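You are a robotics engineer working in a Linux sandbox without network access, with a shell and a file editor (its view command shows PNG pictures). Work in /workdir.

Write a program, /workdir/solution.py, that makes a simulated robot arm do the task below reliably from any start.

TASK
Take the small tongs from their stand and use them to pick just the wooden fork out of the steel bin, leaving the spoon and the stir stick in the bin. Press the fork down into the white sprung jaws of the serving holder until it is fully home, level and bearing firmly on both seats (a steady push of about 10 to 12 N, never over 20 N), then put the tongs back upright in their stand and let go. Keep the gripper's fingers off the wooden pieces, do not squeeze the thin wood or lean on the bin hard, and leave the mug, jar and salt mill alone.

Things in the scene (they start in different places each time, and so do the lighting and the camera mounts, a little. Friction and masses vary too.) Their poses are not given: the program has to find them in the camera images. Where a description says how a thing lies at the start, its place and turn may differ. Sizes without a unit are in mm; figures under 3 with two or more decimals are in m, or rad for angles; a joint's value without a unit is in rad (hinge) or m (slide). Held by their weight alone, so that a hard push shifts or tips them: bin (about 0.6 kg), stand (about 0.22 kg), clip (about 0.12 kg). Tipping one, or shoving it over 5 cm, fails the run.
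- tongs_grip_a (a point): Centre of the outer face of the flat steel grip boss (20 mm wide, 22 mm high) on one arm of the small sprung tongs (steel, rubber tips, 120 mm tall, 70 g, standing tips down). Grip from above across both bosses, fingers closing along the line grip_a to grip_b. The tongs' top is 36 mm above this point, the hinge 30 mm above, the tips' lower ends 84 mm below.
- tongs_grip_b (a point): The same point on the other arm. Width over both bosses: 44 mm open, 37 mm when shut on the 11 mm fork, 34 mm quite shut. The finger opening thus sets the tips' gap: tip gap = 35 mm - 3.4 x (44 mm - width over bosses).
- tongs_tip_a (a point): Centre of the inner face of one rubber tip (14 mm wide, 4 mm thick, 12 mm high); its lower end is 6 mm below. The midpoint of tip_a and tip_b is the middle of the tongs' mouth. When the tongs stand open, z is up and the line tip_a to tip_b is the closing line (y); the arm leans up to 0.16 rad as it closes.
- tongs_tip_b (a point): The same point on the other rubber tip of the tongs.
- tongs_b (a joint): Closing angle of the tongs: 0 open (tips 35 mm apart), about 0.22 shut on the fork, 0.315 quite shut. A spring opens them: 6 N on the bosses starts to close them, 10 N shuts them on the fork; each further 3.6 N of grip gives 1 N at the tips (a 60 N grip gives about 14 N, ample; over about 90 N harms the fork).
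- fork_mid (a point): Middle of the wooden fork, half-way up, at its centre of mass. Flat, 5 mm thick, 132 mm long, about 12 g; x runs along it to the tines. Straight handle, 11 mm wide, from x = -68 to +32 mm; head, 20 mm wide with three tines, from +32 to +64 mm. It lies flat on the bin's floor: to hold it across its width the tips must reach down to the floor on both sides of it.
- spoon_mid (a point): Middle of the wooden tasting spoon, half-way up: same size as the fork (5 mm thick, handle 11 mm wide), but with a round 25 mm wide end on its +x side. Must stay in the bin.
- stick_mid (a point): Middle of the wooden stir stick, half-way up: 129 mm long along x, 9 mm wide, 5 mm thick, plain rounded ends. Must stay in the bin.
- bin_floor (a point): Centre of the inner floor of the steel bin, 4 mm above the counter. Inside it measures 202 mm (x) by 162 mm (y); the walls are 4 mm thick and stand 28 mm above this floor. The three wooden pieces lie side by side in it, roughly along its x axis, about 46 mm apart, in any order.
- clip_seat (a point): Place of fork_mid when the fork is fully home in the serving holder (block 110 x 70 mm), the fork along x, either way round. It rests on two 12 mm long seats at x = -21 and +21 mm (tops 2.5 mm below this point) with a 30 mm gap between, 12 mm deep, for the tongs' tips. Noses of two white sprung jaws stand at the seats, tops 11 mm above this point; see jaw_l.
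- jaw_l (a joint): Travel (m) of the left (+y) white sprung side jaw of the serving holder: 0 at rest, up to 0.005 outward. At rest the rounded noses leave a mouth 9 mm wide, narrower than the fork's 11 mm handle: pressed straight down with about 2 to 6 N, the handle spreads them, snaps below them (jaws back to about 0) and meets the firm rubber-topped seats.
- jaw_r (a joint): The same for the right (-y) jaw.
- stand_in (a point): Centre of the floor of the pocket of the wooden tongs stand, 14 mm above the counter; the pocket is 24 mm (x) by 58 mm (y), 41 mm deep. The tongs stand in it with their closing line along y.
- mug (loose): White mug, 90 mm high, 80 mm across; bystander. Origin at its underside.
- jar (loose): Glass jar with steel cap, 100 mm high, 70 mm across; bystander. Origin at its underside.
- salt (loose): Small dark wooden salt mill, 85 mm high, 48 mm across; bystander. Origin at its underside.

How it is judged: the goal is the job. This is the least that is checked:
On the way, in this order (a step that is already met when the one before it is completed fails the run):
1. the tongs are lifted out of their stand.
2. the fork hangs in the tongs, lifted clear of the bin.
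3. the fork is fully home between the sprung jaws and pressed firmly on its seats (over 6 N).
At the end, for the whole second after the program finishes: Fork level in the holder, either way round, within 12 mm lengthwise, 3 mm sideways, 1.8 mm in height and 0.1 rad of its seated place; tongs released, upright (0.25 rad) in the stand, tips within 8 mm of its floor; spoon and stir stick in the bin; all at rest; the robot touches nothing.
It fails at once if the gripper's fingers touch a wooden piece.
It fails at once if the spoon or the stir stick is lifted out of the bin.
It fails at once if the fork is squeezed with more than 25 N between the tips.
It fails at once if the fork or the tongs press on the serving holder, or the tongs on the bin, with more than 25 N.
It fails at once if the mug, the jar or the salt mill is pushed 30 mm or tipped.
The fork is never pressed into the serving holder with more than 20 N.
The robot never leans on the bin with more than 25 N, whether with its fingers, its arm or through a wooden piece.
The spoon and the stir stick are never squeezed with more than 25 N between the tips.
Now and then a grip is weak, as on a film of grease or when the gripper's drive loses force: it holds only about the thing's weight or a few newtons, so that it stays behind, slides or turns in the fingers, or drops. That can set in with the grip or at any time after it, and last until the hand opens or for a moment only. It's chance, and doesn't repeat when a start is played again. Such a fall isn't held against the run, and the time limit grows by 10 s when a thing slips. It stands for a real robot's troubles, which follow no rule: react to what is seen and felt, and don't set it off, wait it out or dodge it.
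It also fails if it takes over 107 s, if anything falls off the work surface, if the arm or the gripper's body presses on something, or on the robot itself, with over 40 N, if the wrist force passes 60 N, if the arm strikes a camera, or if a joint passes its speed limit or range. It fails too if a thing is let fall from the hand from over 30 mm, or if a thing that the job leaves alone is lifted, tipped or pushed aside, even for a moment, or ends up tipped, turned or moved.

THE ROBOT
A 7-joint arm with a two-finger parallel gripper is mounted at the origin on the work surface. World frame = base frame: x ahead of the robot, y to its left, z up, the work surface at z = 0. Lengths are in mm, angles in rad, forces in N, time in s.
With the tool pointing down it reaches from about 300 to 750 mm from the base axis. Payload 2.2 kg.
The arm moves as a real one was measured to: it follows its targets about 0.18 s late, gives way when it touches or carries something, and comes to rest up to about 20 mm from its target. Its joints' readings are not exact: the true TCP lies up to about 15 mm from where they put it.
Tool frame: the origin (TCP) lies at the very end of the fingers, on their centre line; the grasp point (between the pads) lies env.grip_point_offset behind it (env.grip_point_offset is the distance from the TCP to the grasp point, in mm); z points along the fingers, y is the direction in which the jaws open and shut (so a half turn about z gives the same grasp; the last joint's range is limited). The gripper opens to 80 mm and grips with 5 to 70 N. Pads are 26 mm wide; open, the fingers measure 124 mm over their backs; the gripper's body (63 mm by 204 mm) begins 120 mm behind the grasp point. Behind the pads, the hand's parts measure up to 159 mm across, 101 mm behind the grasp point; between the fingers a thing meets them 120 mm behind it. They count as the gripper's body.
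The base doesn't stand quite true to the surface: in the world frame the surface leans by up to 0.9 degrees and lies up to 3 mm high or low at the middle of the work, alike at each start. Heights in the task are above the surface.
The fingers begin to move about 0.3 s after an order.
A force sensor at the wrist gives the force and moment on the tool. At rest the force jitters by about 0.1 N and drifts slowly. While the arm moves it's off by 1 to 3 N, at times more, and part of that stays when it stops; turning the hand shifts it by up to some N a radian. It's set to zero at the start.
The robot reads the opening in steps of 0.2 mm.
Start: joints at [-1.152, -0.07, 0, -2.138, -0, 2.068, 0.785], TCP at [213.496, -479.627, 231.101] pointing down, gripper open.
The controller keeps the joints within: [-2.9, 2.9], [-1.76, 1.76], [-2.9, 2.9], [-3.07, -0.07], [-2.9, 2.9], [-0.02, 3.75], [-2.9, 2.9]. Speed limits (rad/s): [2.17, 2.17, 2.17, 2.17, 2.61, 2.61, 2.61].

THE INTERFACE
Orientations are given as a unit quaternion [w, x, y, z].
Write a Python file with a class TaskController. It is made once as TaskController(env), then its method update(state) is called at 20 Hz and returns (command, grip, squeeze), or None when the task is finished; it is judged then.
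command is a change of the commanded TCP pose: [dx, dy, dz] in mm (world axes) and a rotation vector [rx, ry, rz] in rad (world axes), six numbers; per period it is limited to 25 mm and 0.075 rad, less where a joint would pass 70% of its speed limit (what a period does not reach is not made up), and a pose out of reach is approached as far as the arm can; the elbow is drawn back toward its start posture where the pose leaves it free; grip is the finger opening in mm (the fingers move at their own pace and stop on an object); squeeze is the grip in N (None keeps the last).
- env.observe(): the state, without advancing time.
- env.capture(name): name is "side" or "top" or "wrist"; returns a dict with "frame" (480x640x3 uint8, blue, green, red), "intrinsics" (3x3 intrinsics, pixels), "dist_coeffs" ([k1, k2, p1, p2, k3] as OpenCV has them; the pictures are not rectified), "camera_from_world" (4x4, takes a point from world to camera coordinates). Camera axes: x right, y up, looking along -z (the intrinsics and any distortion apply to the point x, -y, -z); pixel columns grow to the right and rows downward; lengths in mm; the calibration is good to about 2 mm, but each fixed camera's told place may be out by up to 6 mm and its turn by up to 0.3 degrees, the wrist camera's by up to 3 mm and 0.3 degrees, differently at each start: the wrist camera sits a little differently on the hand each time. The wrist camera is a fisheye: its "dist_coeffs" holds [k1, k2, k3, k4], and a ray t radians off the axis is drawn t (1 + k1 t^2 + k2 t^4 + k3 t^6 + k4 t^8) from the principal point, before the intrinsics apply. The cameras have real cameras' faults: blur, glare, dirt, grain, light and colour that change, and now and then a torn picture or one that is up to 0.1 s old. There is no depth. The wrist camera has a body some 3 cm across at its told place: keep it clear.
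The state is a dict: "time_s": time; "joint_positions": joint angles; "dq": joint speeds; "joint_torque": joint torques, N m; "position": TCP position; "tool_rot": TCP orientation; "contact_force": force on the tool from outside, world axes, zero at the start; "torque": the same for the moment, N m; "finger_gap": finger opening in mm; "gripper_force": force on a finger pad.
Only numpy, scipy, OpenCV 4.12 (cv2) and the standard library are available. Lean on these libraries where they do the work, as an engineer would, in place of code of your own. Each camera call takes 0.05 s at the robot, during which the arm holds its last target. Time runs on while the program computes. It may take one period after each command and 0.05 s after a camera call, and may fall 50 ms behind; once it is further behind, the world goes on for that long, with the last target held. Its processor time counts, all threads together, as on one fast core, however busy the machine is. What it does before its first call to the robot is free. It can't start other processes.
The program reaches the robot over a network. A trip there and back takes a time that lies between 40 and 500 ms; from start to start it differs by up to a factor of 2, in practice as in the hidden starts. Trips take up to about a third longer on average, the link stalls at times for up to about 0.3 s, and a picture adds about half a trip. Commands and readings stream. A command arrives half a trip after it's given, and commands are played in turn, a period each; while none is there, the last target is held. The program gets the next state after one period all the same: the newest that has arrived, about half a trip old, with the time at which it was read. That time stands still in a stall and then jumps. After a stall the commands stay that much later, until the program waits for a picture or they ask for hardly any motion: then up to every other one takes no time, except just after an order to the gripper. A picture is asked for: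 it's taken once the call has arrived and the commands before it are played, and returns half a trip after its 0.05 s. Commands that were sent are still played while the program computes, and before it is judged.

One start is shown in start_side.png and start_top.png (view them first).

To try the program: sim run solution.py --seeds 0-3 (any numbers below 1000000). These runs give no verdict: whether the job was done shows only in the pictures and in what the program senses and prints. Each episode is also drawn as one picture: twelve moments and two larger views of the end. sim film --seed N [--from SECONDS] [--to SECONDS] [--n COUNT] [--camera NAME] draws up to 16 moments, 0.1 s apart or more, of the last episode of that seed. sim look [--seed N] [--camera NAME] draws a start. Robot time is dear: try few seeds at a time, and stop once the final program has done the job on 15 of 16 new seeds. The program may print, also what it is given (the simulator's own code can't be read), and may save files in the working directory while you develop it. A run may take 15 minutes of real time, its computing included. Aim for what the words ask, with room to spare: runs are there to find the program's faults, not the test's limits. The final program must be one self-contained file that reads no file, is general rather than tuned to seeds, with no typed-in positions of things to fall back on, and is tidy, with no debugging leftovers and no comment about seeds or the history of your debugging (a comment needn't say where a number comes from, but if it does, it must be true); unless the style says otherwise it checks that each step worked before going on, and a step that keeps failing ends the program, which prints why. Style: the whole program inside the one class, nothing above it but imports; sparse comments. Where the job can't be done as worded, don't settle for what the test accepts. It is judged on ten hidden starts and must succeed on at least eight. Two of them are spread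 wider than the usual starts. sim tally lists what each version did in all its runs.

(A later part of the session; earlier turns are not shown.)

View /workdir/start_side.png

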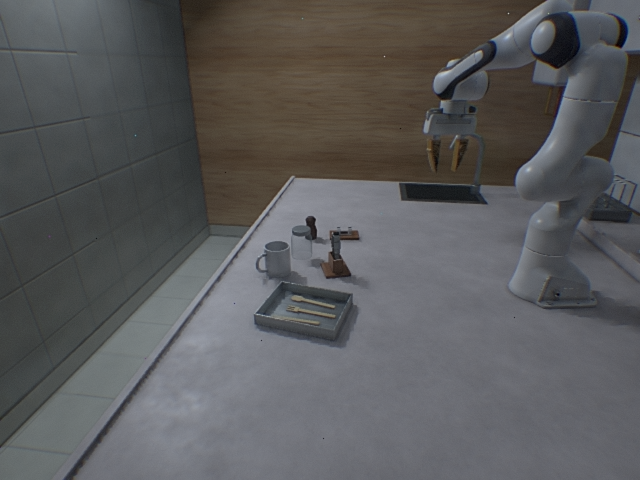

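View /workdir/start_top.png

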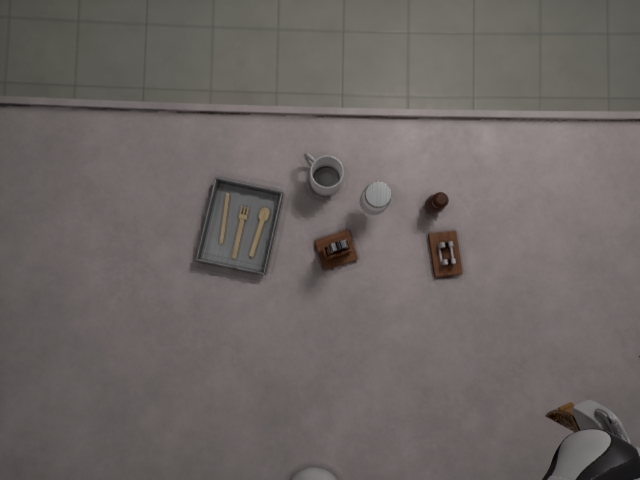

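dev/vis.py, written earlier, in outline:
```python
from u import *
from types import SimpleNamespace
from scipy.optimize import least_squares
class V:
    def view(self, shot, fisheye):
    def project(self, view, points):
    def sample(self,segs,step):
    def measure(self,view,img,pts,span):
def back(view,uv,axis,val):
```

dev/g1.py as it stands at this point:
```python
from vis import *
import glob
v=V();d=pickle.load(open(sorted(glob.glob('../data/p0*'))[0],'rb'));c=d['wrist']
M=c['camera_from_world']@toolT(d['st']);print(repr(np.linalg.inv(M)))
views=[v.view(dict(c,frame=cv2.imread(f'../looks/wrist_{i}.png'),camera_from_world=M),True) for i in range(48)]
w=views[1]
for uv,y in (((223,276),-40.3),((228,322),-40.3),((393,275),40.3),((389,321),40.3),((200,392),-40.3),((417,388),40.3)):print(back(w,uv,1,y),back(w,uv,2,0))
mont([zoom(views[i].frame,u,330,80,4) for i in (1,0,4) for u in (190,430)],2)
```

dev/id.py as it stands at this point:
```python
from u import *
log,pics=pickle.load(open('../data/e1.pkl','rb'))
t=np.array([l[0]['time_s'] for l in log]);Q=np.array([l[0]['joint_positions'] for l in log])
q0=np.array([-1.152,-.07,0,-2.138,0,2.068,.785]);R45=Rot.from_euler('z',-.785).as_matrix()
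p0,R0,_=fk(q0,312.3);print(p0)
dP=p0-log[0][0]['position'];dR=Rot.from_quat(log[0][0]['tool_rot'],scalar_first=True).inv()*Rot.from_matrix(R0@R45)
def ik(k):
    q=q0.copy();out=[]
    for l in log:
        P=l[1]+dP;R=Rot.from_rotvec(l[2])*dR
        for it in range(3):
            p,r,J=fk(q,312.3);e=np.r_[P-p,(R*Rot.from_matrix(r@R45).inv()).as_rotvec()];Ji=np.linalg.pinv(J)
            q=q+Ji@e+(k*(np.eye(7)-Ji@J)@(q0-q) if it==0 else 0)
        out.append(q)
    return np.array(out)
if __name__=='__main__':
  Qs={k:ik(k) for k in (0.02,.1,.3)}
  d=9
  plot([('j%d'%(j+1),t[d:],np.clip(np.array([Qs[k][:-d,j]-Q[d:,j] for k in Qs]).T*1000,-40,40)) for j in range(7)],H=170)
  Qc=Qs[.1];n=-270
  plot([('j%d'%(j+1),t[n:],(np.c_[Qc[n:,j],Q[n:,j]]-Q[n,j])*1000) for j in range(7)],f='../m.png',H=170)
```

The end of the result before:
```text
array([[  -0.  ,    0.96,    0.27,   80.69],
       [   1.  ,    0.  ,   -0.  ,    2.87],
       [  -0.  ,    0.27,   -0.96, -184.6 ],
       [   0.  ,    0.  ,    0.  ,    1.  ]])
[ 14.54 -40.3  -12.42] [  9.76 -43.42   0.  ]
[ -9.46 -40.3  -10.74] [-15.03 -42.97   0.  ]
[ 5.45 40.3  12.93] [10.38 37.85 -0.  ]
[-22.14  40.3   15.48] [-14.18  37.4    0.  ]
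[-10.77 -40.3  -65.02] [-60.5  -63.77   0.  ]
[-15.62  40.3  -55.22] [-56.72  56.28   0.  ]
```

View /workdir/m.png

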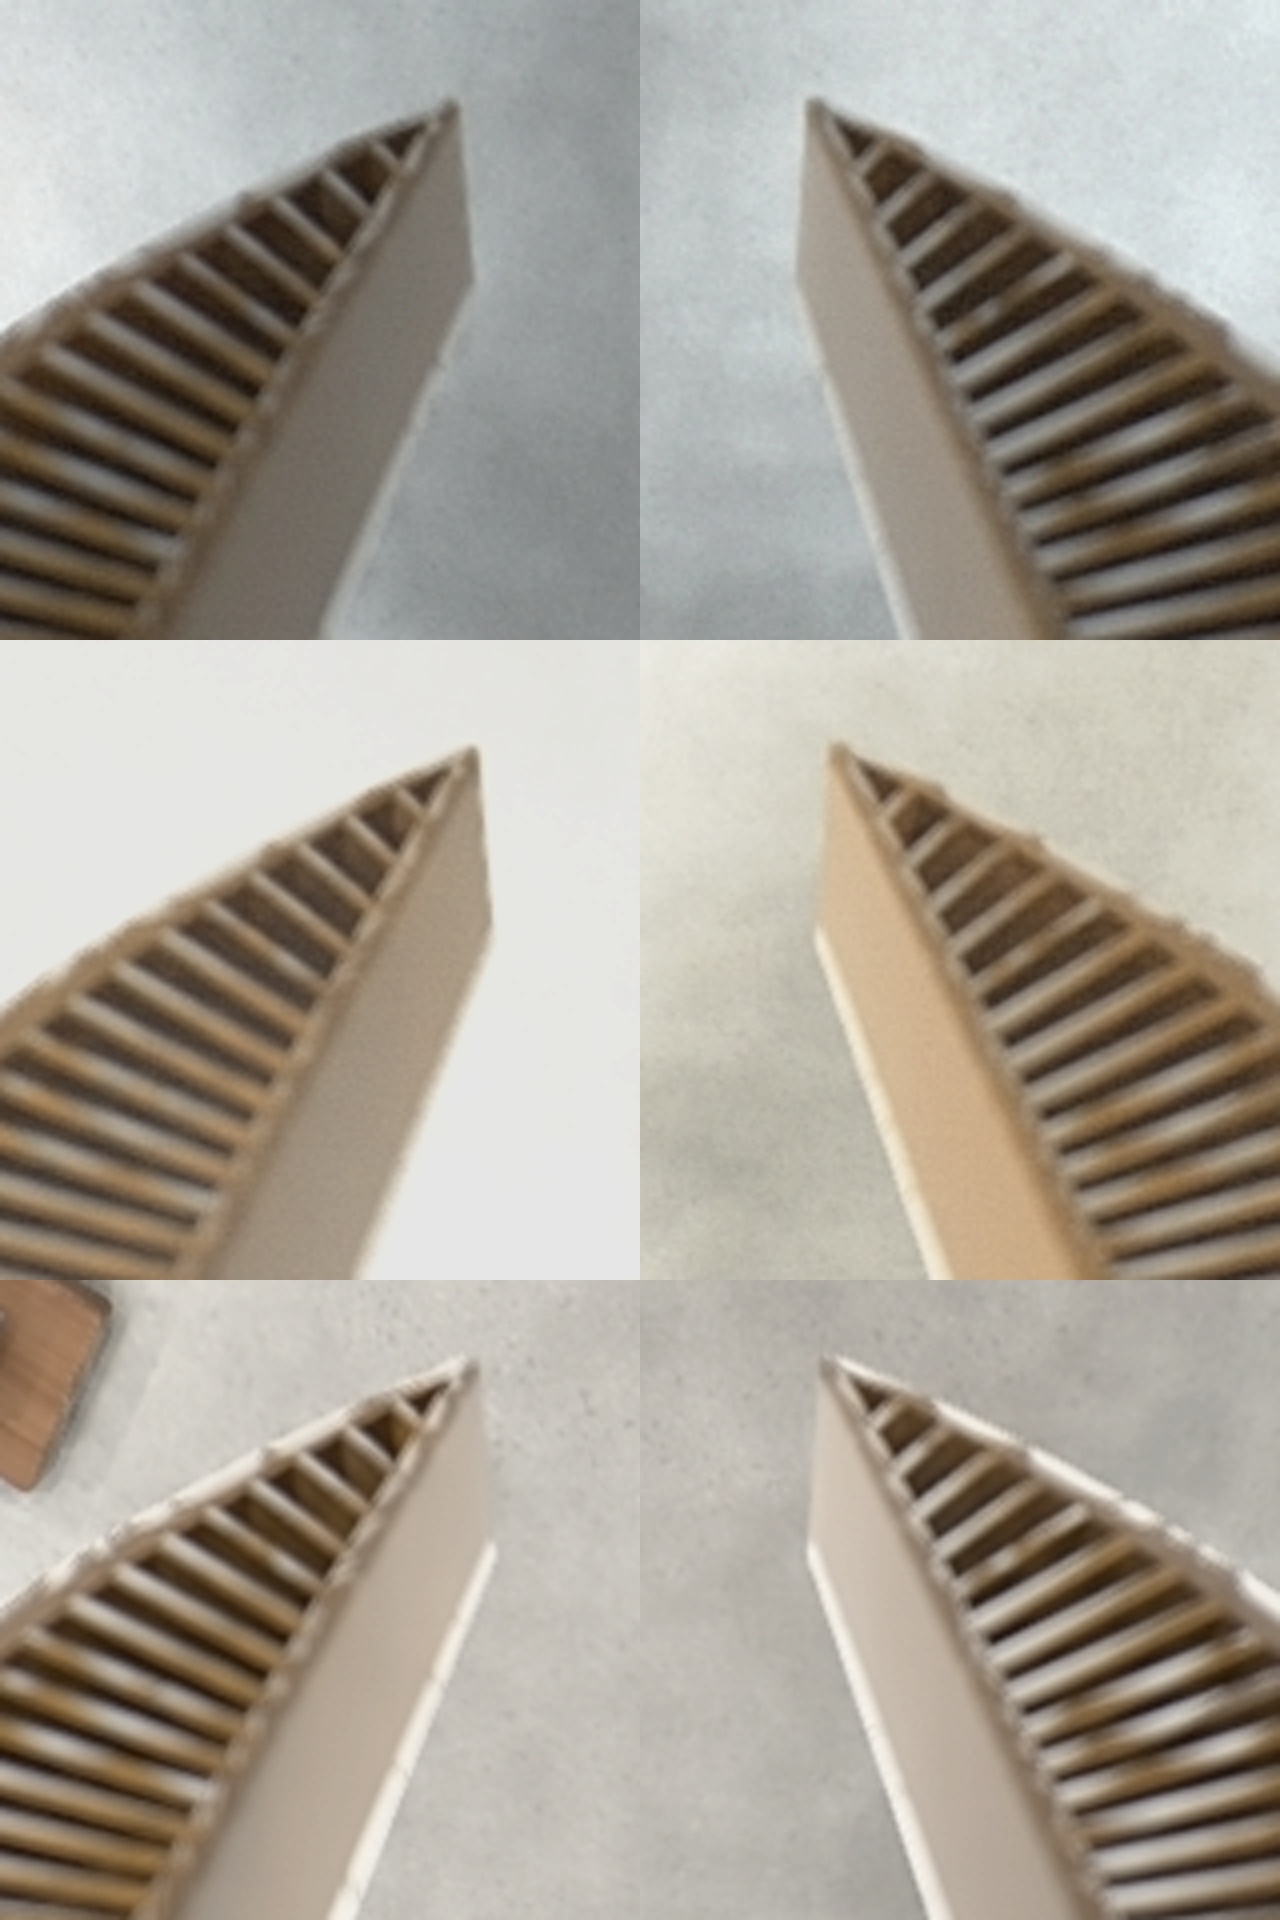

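```bash
cd /workdir/dev; cat > g1.py <<'E'
from vis import *
import glob
v=V();d=pickle.load(open(sorted(glob.glob('../data/p0*'))[0],'rb'));c=d['wrist']
M=c['camera_from_world']@toolT(d['st'])
views=[v.view(dict(c,frame=cv2.imread(f'../looks/wrist_{i}.png'),camera_from_world=M),True) for i in range(48)]
def model(g):
    a,b,o0,o1,i0=g;h=40.3
    P=np.array([(13,h+o1,-35),(a,h+o0,-2),(a-1,h+i0,0),(-a+1,h+i0,0),(-a,h+i0,-2),(-b,h+i0,-45)]);w=(np.arange(12)+.5)[:,None]/12
    segs=[(P[i],P[i+1]) for i in (0,2,4)];segs+=[(B*[1,-1,1],A*[1,-1,1]) for A,B in segs]
    return np.vstack([np.stack([A+w*(B-A),A+(w+.01)*(B-A)],1) for A,B in segs])[:,:]
def flip(p): return np.stack([p[:,0],2*p[:,0]-p[:,1]],1)
g=np.array([12.3,13,2.5,13,0.]);X=np.zeros((48,3));ims=[]
for it in range(3):
  O=[]
  for k,w in enumerate(views):
    for span in ((14,6,3) if it==0 else (3,)):
        p=flip(model(g))+X[k];uv,n,s=v.measure(w,w.brown-.5*w.light,p,span)
        r=least_squares(lambda x:((v.project(w,model(g)[:,0]+x)-uv)*n).sum(1),X[k],loss='cauchy',f_scale=span/4);X[k]=r.x
    O.append((uv,n))
  X-=X.mean(0)*[0,0,1]
  print(X.mean(0),X.std(0))
  def res(y): return np.hstack([((v.project(w,model(y[:5])[:,0]+X[k]+[y[5],0,0])-O[k][0])*O[k][1]).sum(1) for k,w in enumerate(views)])
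  r=least_squares(lambda y:np.r_[res(y),(y[0]-12.3)*50,y[5]*50],np.r_[g,0],loss='cauchy');g=r.x[:5];print(r.x,np.median(abs(r.fun)))
print(X[:12],np.linalg.norm(X,axis=1).max())
for k in (0,1,4,18,20,45):
    im=views[k].frame.copy();z=zoom(im,310,330,140,3)
    for q in v.project(views[k],model(g)[:,0]+X[k]): cv2.circle(z,np.int32((q-[170,190]+.5)*3),2,(0,0,255),-1)
    ims.append(z[150:650])
mont(ims,2)
E
python3 g1.py
```

View /workdir/m.png

```text
[-7.56  0.17  0.  ] [ 5.3   2.85 21.08]
[ 8.74  9.14  9.62 15.47 -1.44 -0.  ] 1.277055097312438
[-7.61  0.25 -0.  ] [ 5.51  2.86 21.13]
[ 8.74  9.01  9.31 15.44 -1.41 -0.  ] 1.2795651528874852
[-7.79  0.3  -0.  ] [ 5.57  2.91 21.29]
[ 8.74  8.9   8.99 15.31 -1.36 -0.  ] 1.2660173848963363
[[ -0.17  -2.08 -28.69]
 [ -5.3    2.72 -12.84]
 [-18.69  -0.45  45.37]
 [-17.23  -1.51  26.6 ]
 [ -4.16  -0.62   0.39]
 [-13.86  -1.25  23.65]
 [ -4.47   0.33  -4.14]
 [ -6.23   3.91  -3.4 ]
 [ -4.9    2.88  -8.  ]
 [-12.82   0.72  15.68]
 [ -7.3    2.03  -3.35]
 [  0.31  -2.61 -36.75]] 49.066660839368765
```

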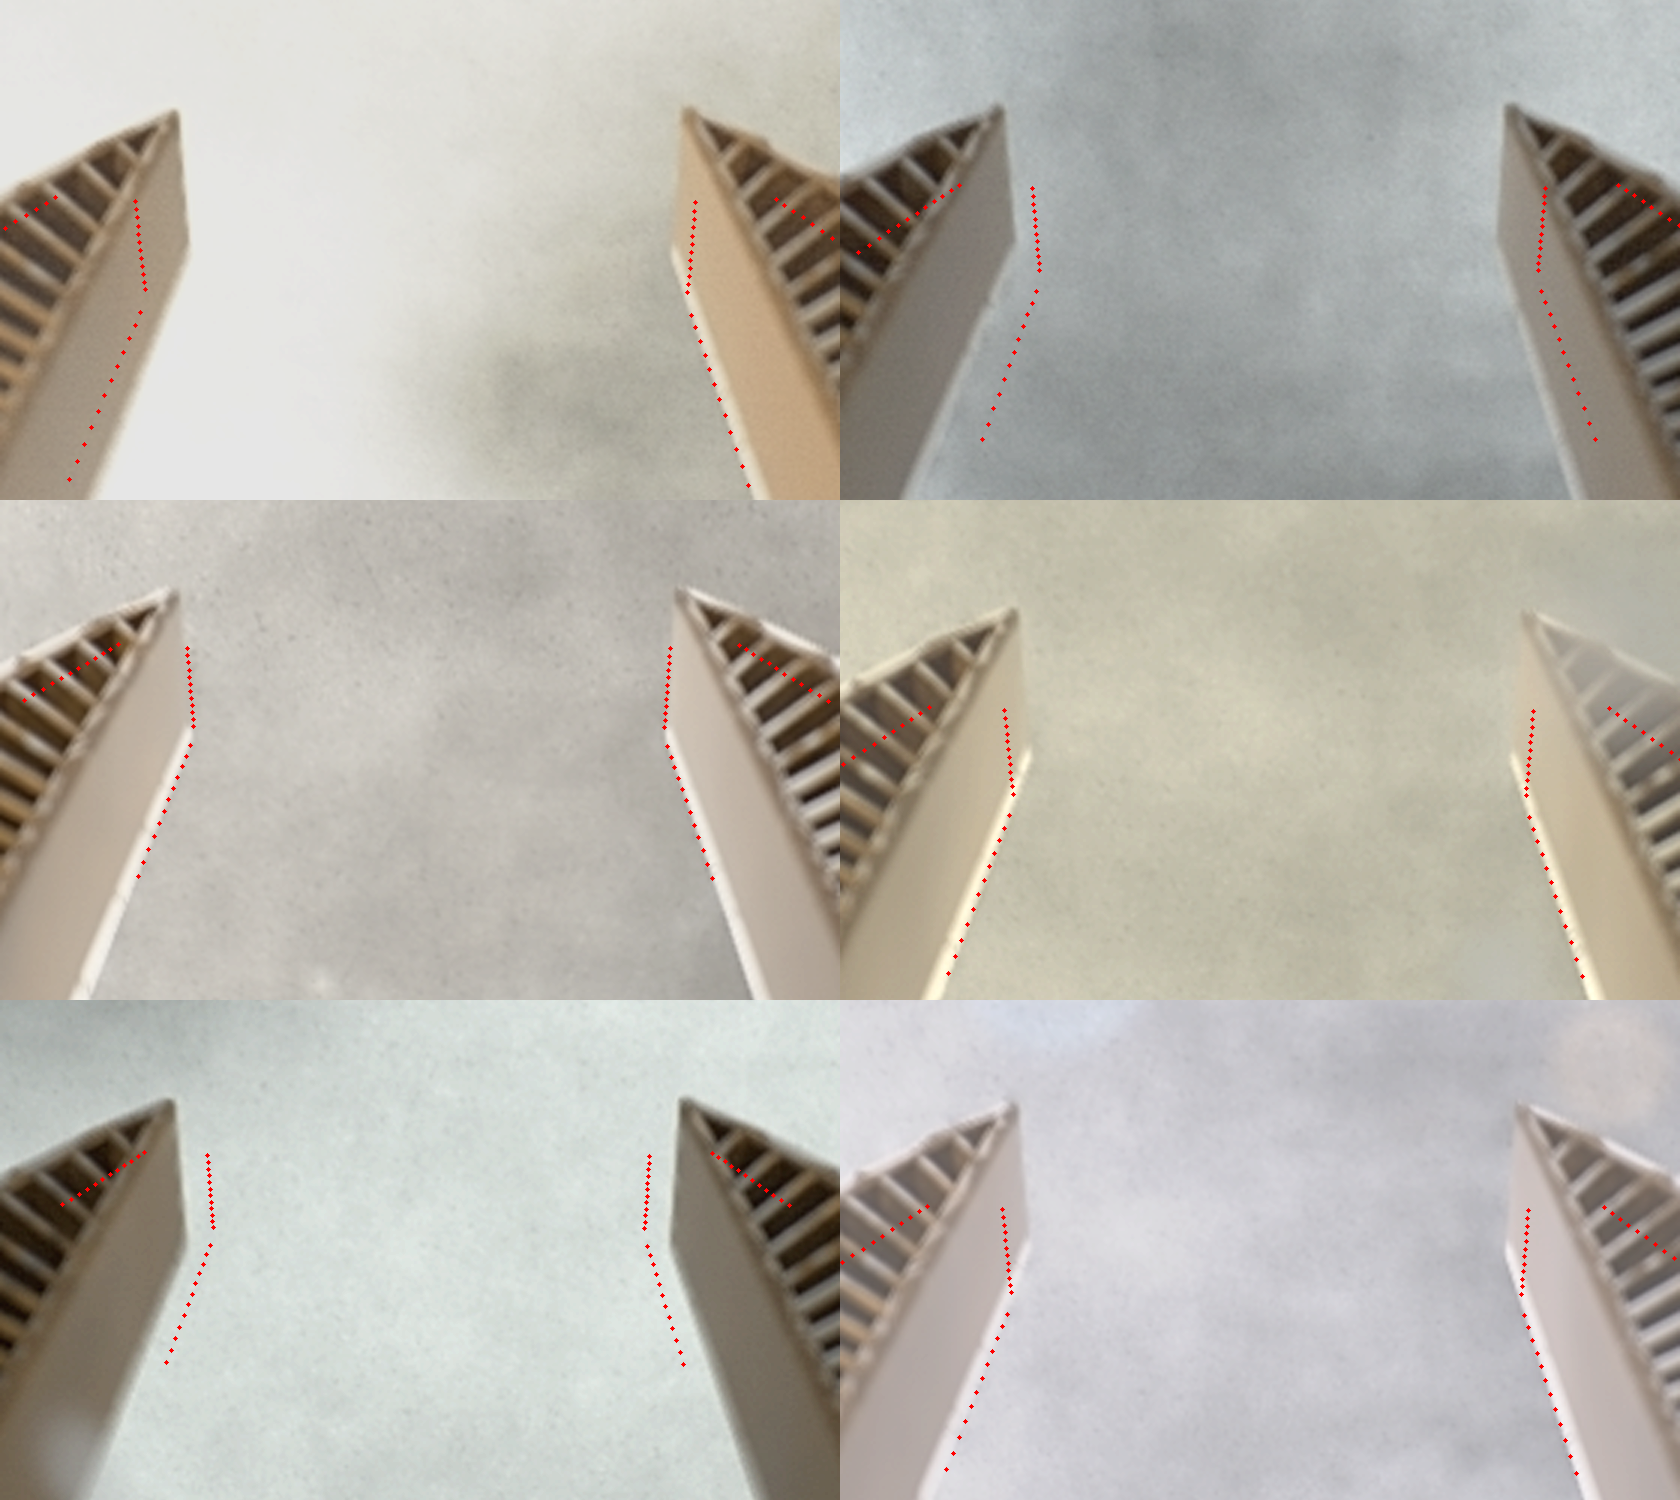

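```bash
cd /workdir/dev; sed -i 's/p=flip(model(g))+X\[k\]/p=model(g)+X[k]/; s/for span in ((14,6,3) if it==0 else (3,)):/if it==0: X[k]=init(w)\n    for span in ((3,2) if it==0 else (2,)):/; s/^g=np.array(\[12.3/def init(w):\n    G=np.array([(x,y,0) for x in np.arange(-5,5.1,.5) for y in np.arange(-5,5.1,.5)]);p=model(g);uv=v.project(w,p.reshape(-1,3)).reshape(-1,2,2);t=uv[:,1]-uv[:,0];t\/=np.linalg.norm(t,axis=1)[:,None];n=t[:,::-1]*[-1,1]\n    U=v.project(w,(G[:,None]+p[None,:,0]).reshape(-1,3)).reshape(len(G),-1,2);im=w.brown-.3*w.light\n    s=cv2.remap(im,np.float32(U-1.5*n),None,1)-cv2.remap(im,np.float32(U+1.5*n),None,1)\n    return G[np.tanh(s\/.1).sum(1).argmax()]\n&/; s/w.brown-.5\*w.light/w.brown-.3*w.light/' g1.py; python3 g1.py
```

View /workdir/m.png

```text
[-0.53 -1.02 -0.  ] [1.47 1.16 1.37]
[12.3  12.68  2.39 15.58 -0.42 -0.  ] 0.42702113330844804
[-0.16 -0.97 -0.  ] [1.31 1.15 1.61]
[13.08 13.14  0.29 16.24 -0.4   0.  ] 0.36355392731258906
[-0.09 -0.94 -0.  ] [1.38 1.16 1.69]
[13.26 13.36 -0.73 17.07 -0.4   0.  ] 0.33632579509833904
[[-1.64 -0.12 -0.9 ]
 [-0.84 -2.86 -0.28]
 [-2.06 -0.28  1.  ]
 [ 0.45 -0.69 -0.62]
 [ 0.84 -0.09 -0.71]
 [ 2.02  0.12  1.69]
 [ 1.36  0.17 -7.8 ]
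 [-0.26 -1.51  0.03]
 [-0.98 -1.76 -0.07]
 [ 0.46  0.56 -0.42]
 [-1.32 -2.75  1.96]
 [-2.22  0.28  1.35]] 7.917826293324698
```

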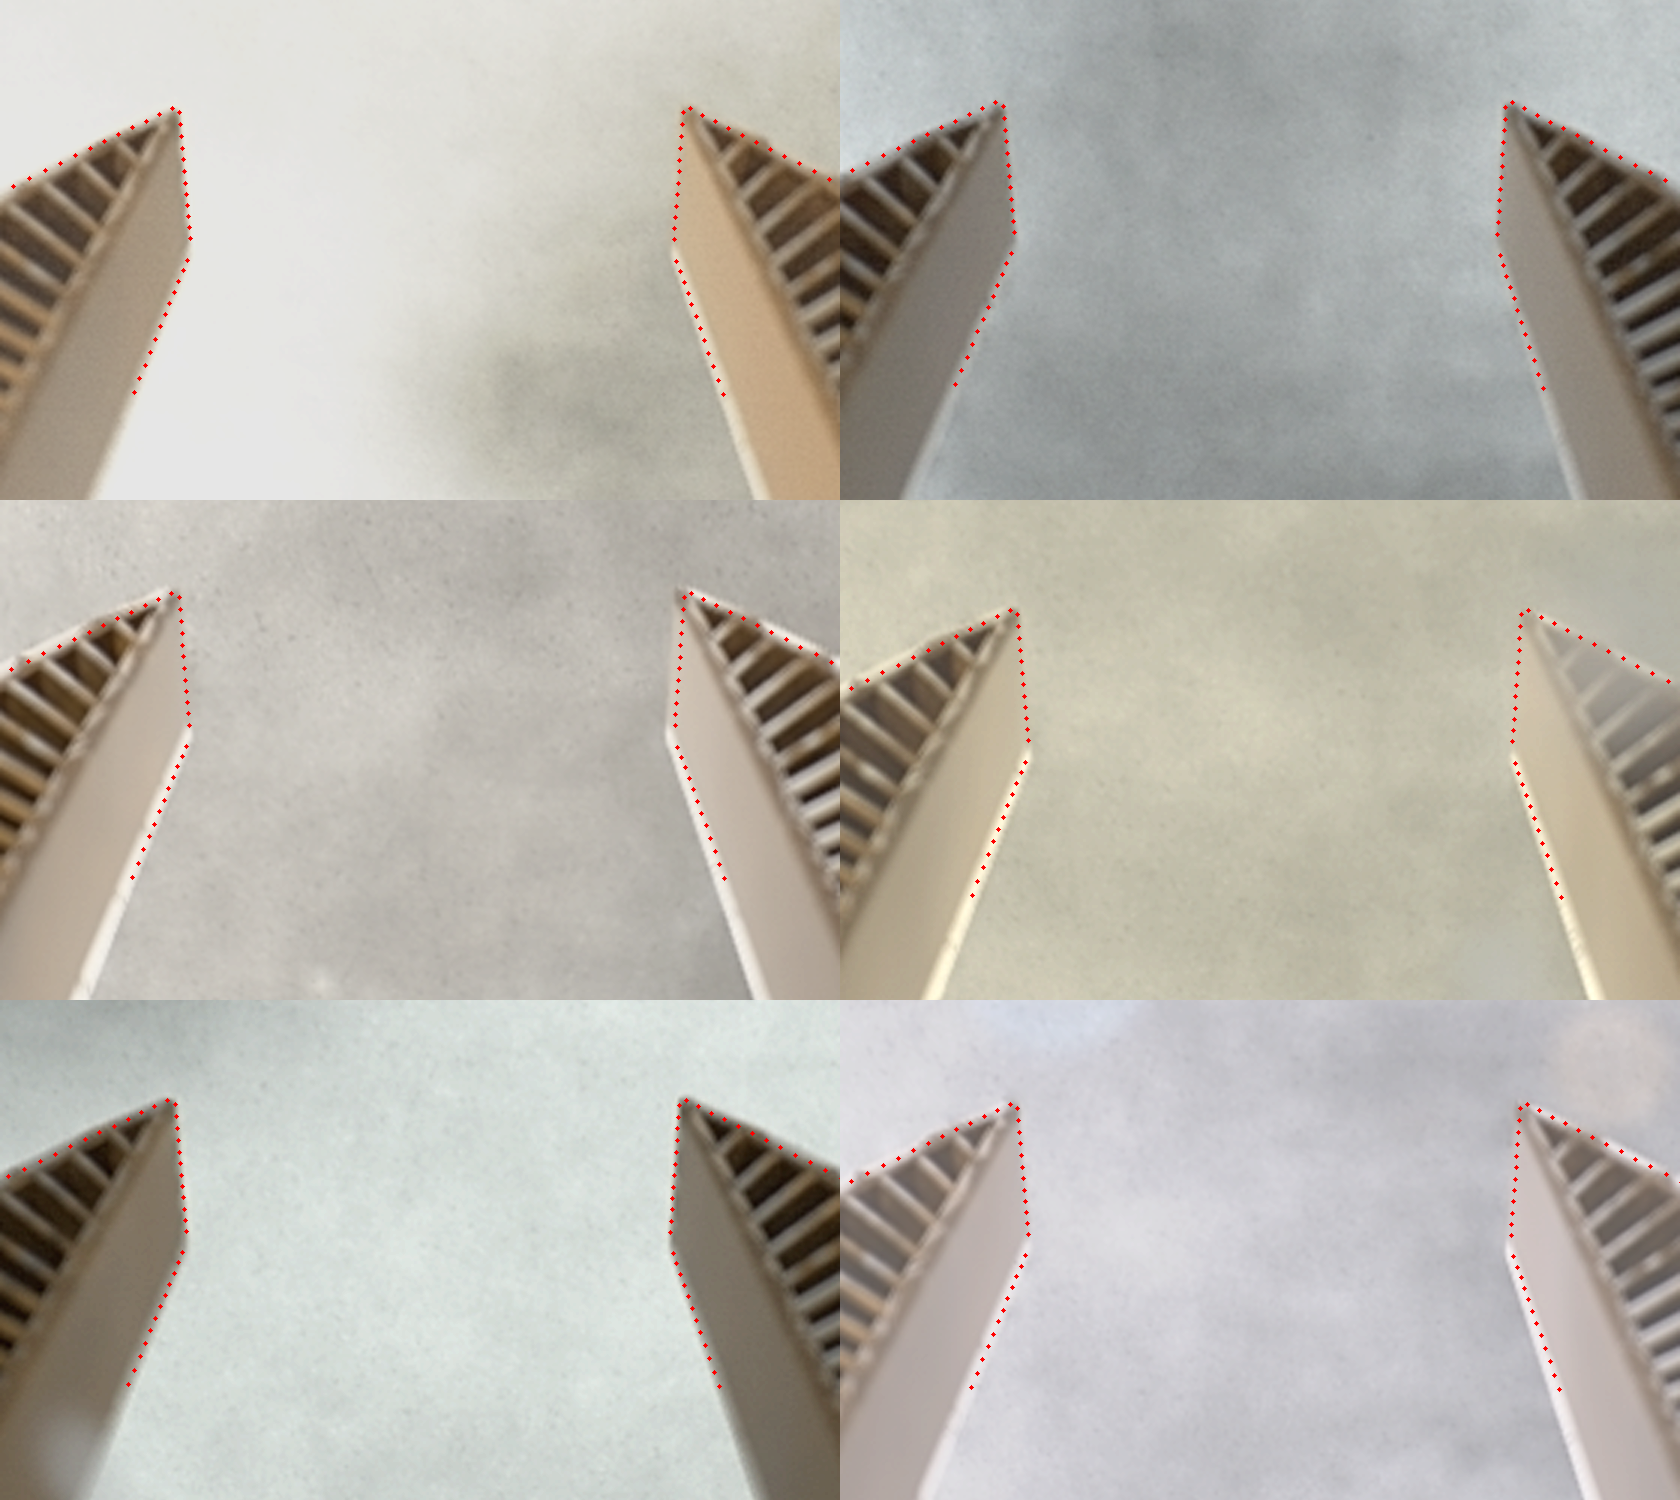

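```bash
cd /workdir/dev; cat > g2.py <<'E'
from vis import *
v=V();log,pics=pickle.load(open('../data/e1.pkl','rb'));D={}
for c in pics[1:]:
    T=toolT(c['st']);S=np.eye(4);S[:3,3]=T[:3,:3]@[-.84,-2.86,-.28]
    D[c['tag']]=v.view(dict(c,camera_from_world=c['camera_from_world']@S),True)
def tri(obs):
    return least_squares(lambda x:np.hstack([v.project(D[k],x[None])[0]-uv for k,uv in obs]),[500.,0,0])
Z=lambda u0,v0,x,y:(u0-80+(x%640+.5)/4-.5,v0-80+(y%640+.5)/4-.5)
def block(eye,a,b,h,z0=1):
    out=[];C=[(a,-b),(a,b),(-a,b),(-a,-b)]
    for A,B in zip(C,C[1:]+C[:1]):
        A=np.array(A);B=np.array(B);m=(A+B)/2;z=z0 if (eye[:2]-m)@m>0 else h
        w=np.linspace(.08,.92,16)[:,None];P=np.c_[A+w*(B-A),np.full(16,z)];Q=np.c_[A+(w+.01)*(B-A),np.full(16,z)];out.append(np.stack([P,Q],1))
    return np.vstack(out)
def put(p,x): return p@Rot.from_euler('z',x[3]).as_matrix().T+x[:3]
ims=[]
for name,x0,dim,tags in (('H',[523,-195,0,.33],(55,35,10),['H200','H100','H70','H70b','H70c','S220','S160','S100d']),('S',[489,13,0,-.13],(40,45,12),['S220','S160','S160c','S160d','H200','S100d'])):
  x0=np.array(x0,float)
  for k in tags:
    w=D[k];x=x0.copy();eye=(np.linalg.inv(w.T)[:3,3]-x[:3])@Rot.from_euler('z',x[3]).as_matrix();p=block(eye,*dim)
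    for span in (18,12,6,3,2):
        uv,n,s=v.measure(w,w.brown,put(p,x),span);ok=s>.3*np.median(s)
        r=least_squares(lambda x:np.r_[(((v.project(w,put(p[:,0],x))-uv)*n).sum(1))[ok],x[2]/30],x,loss='cauchy',f_scale=span/4);x=r.x
    print(k,x,np.median(abs(r.fun)))
    U=v.project(w,put(p[:,0],x));c=U.mean(0).round();z=zoom(w.frame,*c,110,2)
    for q in U: cv2.circle(z,np.int32((q-c+110.5)*2),1,(0,0,255),-1)
    for pt in ([(a,b,35.5) for a in (-27,-15,15,27) for b in (-9.5,9.5)] if name=='H' else [(a*c_,b*d_,55) for a in (-1,1) for b in (-1,1) for c_,d_ in ((12,29),(16,33))]+[(a,0,134) for a in (-9,9)]):
        cv2.circle(z,np.int32((v.project(w,put(np.array([pt]),x))[0]-c+110.5)*2),2,(0,255,0),-1)
    ims.append(z)
mont(ims,4)
E
python3 g2.py
```

View /workdir/m.png

```text
H200 [ 522.85 -209.78   -5.23    0.36] 0.1743167894988729
H100 [ 524.16 -205.54   -4.33    0.36] 0.16138955254684975
H70 [ 524.73 -204.24   -3.93    0.37] 0.20429834102054817
H70b [ 525.66 -203.47   -3.08    0.37] 0.14333717070529223
H70c [ 525.32 -197.35  -10.48    0.38] 0.27450074602413777
S220 [ 525.17 -212.65   -2.83    0.35] 0.16878223753361318
S160 [ 525.63 -209.96   -3.43    0.36] 0.2032300577322798
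S100d [ 524.19 -207.77   -2.18    0.36] 0.3740233846606727
S220 [490.91   3.27  -8.9   -0.16] 0.17615738609504727
S160 [490.69   6.39  -8.08  -0.16] 0.14992850742857466
S160c [493.84   9.92  -9.77  -0.17] 0.27483490887488554
S160d [488.48   7.31 -11.48  -0.16] 0.31869963369195153
H200 [485.13  10.13 -25.04  -0.18] 0.3366873669235745
S100d [494.77   6.37  11.57  -0.16] 0.33624665590516983
```

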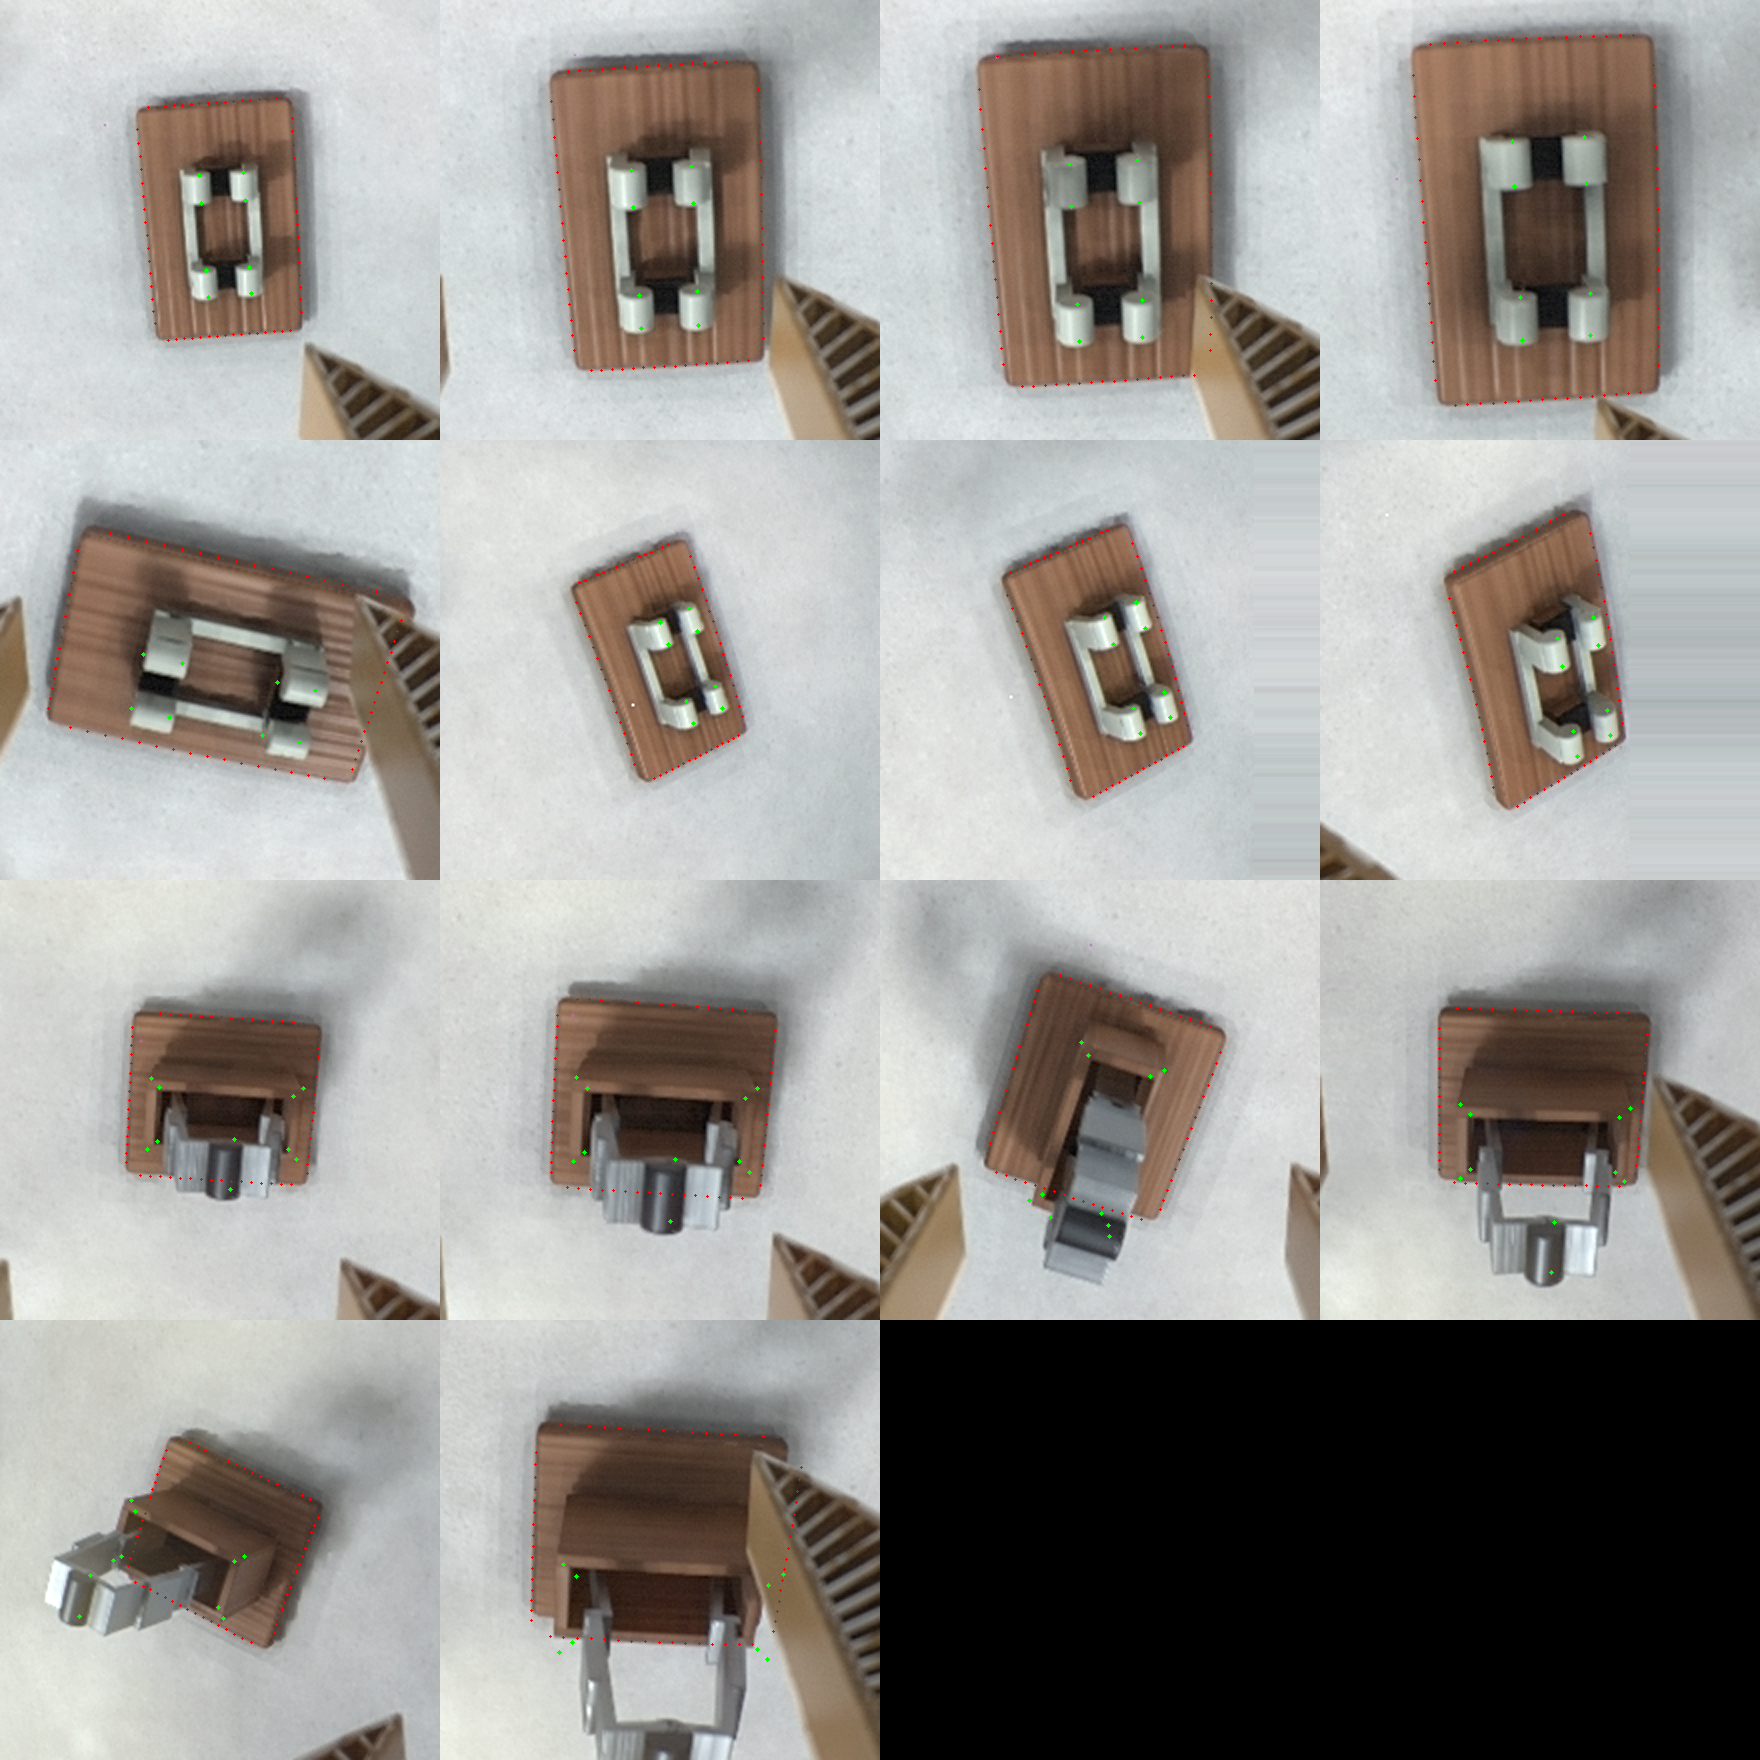

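```bash
cd /workdir/dev; cat > g3.py <<'E'
exec(open('g2.py').read().split('ims=[]')[0])
import copy
ST={c['tag']:c['st'] for c in pics}
def FK(q):
    p,R,_=fk(q,312.3);T=np.eye(4);T[:3,:3]=R;T[:3,3]=p;return T
obs=[]
for name,x0,dim,tags in (('H',[525,-206,-4,.36],(55,35,10),['H200','H100','H70','H70b','H70c','S220','S160','S100d','S160d']),('S',[490,6,-8,-.16],(40,45,12),['S220','S160','S160c','S160d','H200','S100d'])):
  x0=np.array(x0,float)
  for k in tags:
    w=D[k];x=x0.copy();eye=(np.linalg.inv(w.T)[:3,3]-x[:3])@Rot.from_euler('z',x[3]).as_matrix();p=block(eye,*dim)
    for span in (18,12,6,3,2):
        uv,n,s=v.measure(w,w.brown,put(p,x),span);ok=(s>.3*np.median(s))&~((uv[:,0]>384)&(uv[:,1]>268)&(uv[:,0]<500))
        if name=='S' and k in('S160d','S100d','H200'): ok[16:32]&=k!='H200';ok[32:48]=False
        x=least_squares(lambda x:np.r_[(((v.project(w,put(p[:,0],x))-uv)*n).sum(1))[ok],(x[2]-x0[2])/3],x,loss='cauchy',f_scale=span/4).x
    obs.append((name,k,eye,uv,n,ok))
C=[('S100d',(345,370),[(140,813,1,1),(135,932,-1,1),(483,830,1,-1)]),('H200',(120,190),[(833,897,1,1),(1035,995,1,-1),(1008,1085,-1,-1)]),('S160c',(300,255),[(1568,832,1,-1),(1700,872,-1,-1)]),('S160',(335,215),[(168,1556,1,1),(474,1574,1,-1),(163,1683,-1,1)])]
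def cam(k,y):
    w=copy.copy(D[k]);q=ST[k]['joint_positions'];w.T=w.T@FK(q)@np.linalg.inv(FK(q+y[:7]));return w
def res(y,sep=False):
    o=[]
    for name,k,eye,uv,n,ok in obs:
        p=block(eye,55+y[19],35+y[19],y[15],y[20]) if name=='H' else block(eye,y[16],y[17],y[18],y[20])
        o.append((((v.project(cam(k,y),put(p[:,0],y[7:11] if name=='H' else y[11:15]))-uv)*n).sum(1))[ok])
    for k,c,L in C: o.append(2*(v.project(cam(k,y),put(np.array([(12*a,29*b,55.) for _,_,a,b in L]),y[11:15]))-[Z(*c,u,w) for u,w,_,_ in L]).ravel())
    return o if sep else np.r_[np.hstack(o),y[:7]/.02,y[9]/3,y[13]/3,y[20]-1]
y=np.r_[np.zeros(7),525,-206,-4,.36,490,6,-8,-.16,10,40,45,12,0,1]
y=least_squares(res,y,loss='cauchy',x_scale=np.r_[[.002]*7,1,1,1,.01,1,1,1,.01,[1]*6]).x;print(y[:7]*1000,y[7:15],y[15:]);print(np.array([np.median(abs(o)) for o in res(y,1)]))
for k in('H100','S160','F100'):
    q=ST[k]['joint_positions'];A,B=FK(q),FK(q+y[:7]);print(B[:3,3]-A[:3,3],Rot.from_matrix(B[:3,:3]@A[:3,:3].T).as_rotvec()*57.3)
def tri(L,x):
    r=least_squares(lambda p:np.hstack([v.project(cam(k,y),put(p[None],x))[0]-Z(*c,*uv) for k,c,uv in L]),[0.,0,30]);return r.x,abs(r.fun).max()
H=y[7:11];S=y[11:15]
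print('nose top',tri([('H70b',(365,190),(255,243)),('H70c',(330,310),(870,425)),('S100d',(545,240),(1835,350))],H))
print('seat corner',tri([('H70b',(365,190),(330,222)),('H70c',(330,310),(850,360))],H))
print('hinge top far',tri([('S100d',(345,370),(326,1279)),('S160',(335,215),(323,1838)),('H200',(120,190),(712,1108))],S))
print('tongs corner',tri([('S100d',(345,370),(447,1247)),('S160',(335,215),(437,1828)),('H200',(120,190),(787,1142))],S))
print('tongs corner',tri([('S100d',(345,370),(468,1152)),('S160',(335,215),(444,1712)),('H200',(120,190),(808,1052))],S))
w=cam('F100',y)
for uv in ((808,1385),(830,1385),(855,1385),(880,1385),(903,1382),(928,1382),(810,1505),(813,1578),(932,1575),(838,1580),(906,1578)): print(back(w,Z(350,190,uv[0],uv[1]),2,y[13]+9)[:2],end='')
print(back(w,(330,318),2,y[13]+9))
E
python3 g3.py
```

```text
[  0.    28.65   4.28   7.54  25.08  -3.06 -25.71] [ 523.23 -194.09  -11.47    0.38  487.28   16.29  -10.02   -0.15] [ 9.19 38.54 43.61 12.71 -0.74  2.61]
[0.3  0.27 0.24 0.2  0.3  0.2  0.24 0.33 0.29 0.35 0.22 0.58 0.22 0.43 0.28 2.27 1.54 1.73 1.61]
[ -1.27   7.92 -12.97] [1.61 0.91 0.67]
[ -2.48   6.8  -10.68] [1.12 1.4  0.79]
[ -7.95   4.37 -15.34] [0.34 1.91 0.78]
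nose top (array([12.58,  9.05, 31.91]), np.float64(2.6981887734393126))
seat corner (array([16.13, -0.69, 31.25]), np.float64(0.13098498276337978))
hinge top far (array([ -9.83,   0.11, 130.11]), np.float64(1.1473322284700203))
tongs corner (array([ -9.99, -15.77, 124.22]), np.float64(0.3125513564673952))
tongs corner (array([  7.74, -15.49, 124.5 ]), np.float64(0.9243232901586964))
[602.04 372.44][602.78 369.02][603.63 365.15][604.49 361.28][605.77 357.82][606.65 353.95][583.12 368.01][571.52 365.01][576.17 346.29][572.06 360.99][574.76 350.3 ][478.96 332.53  -1.02]
```

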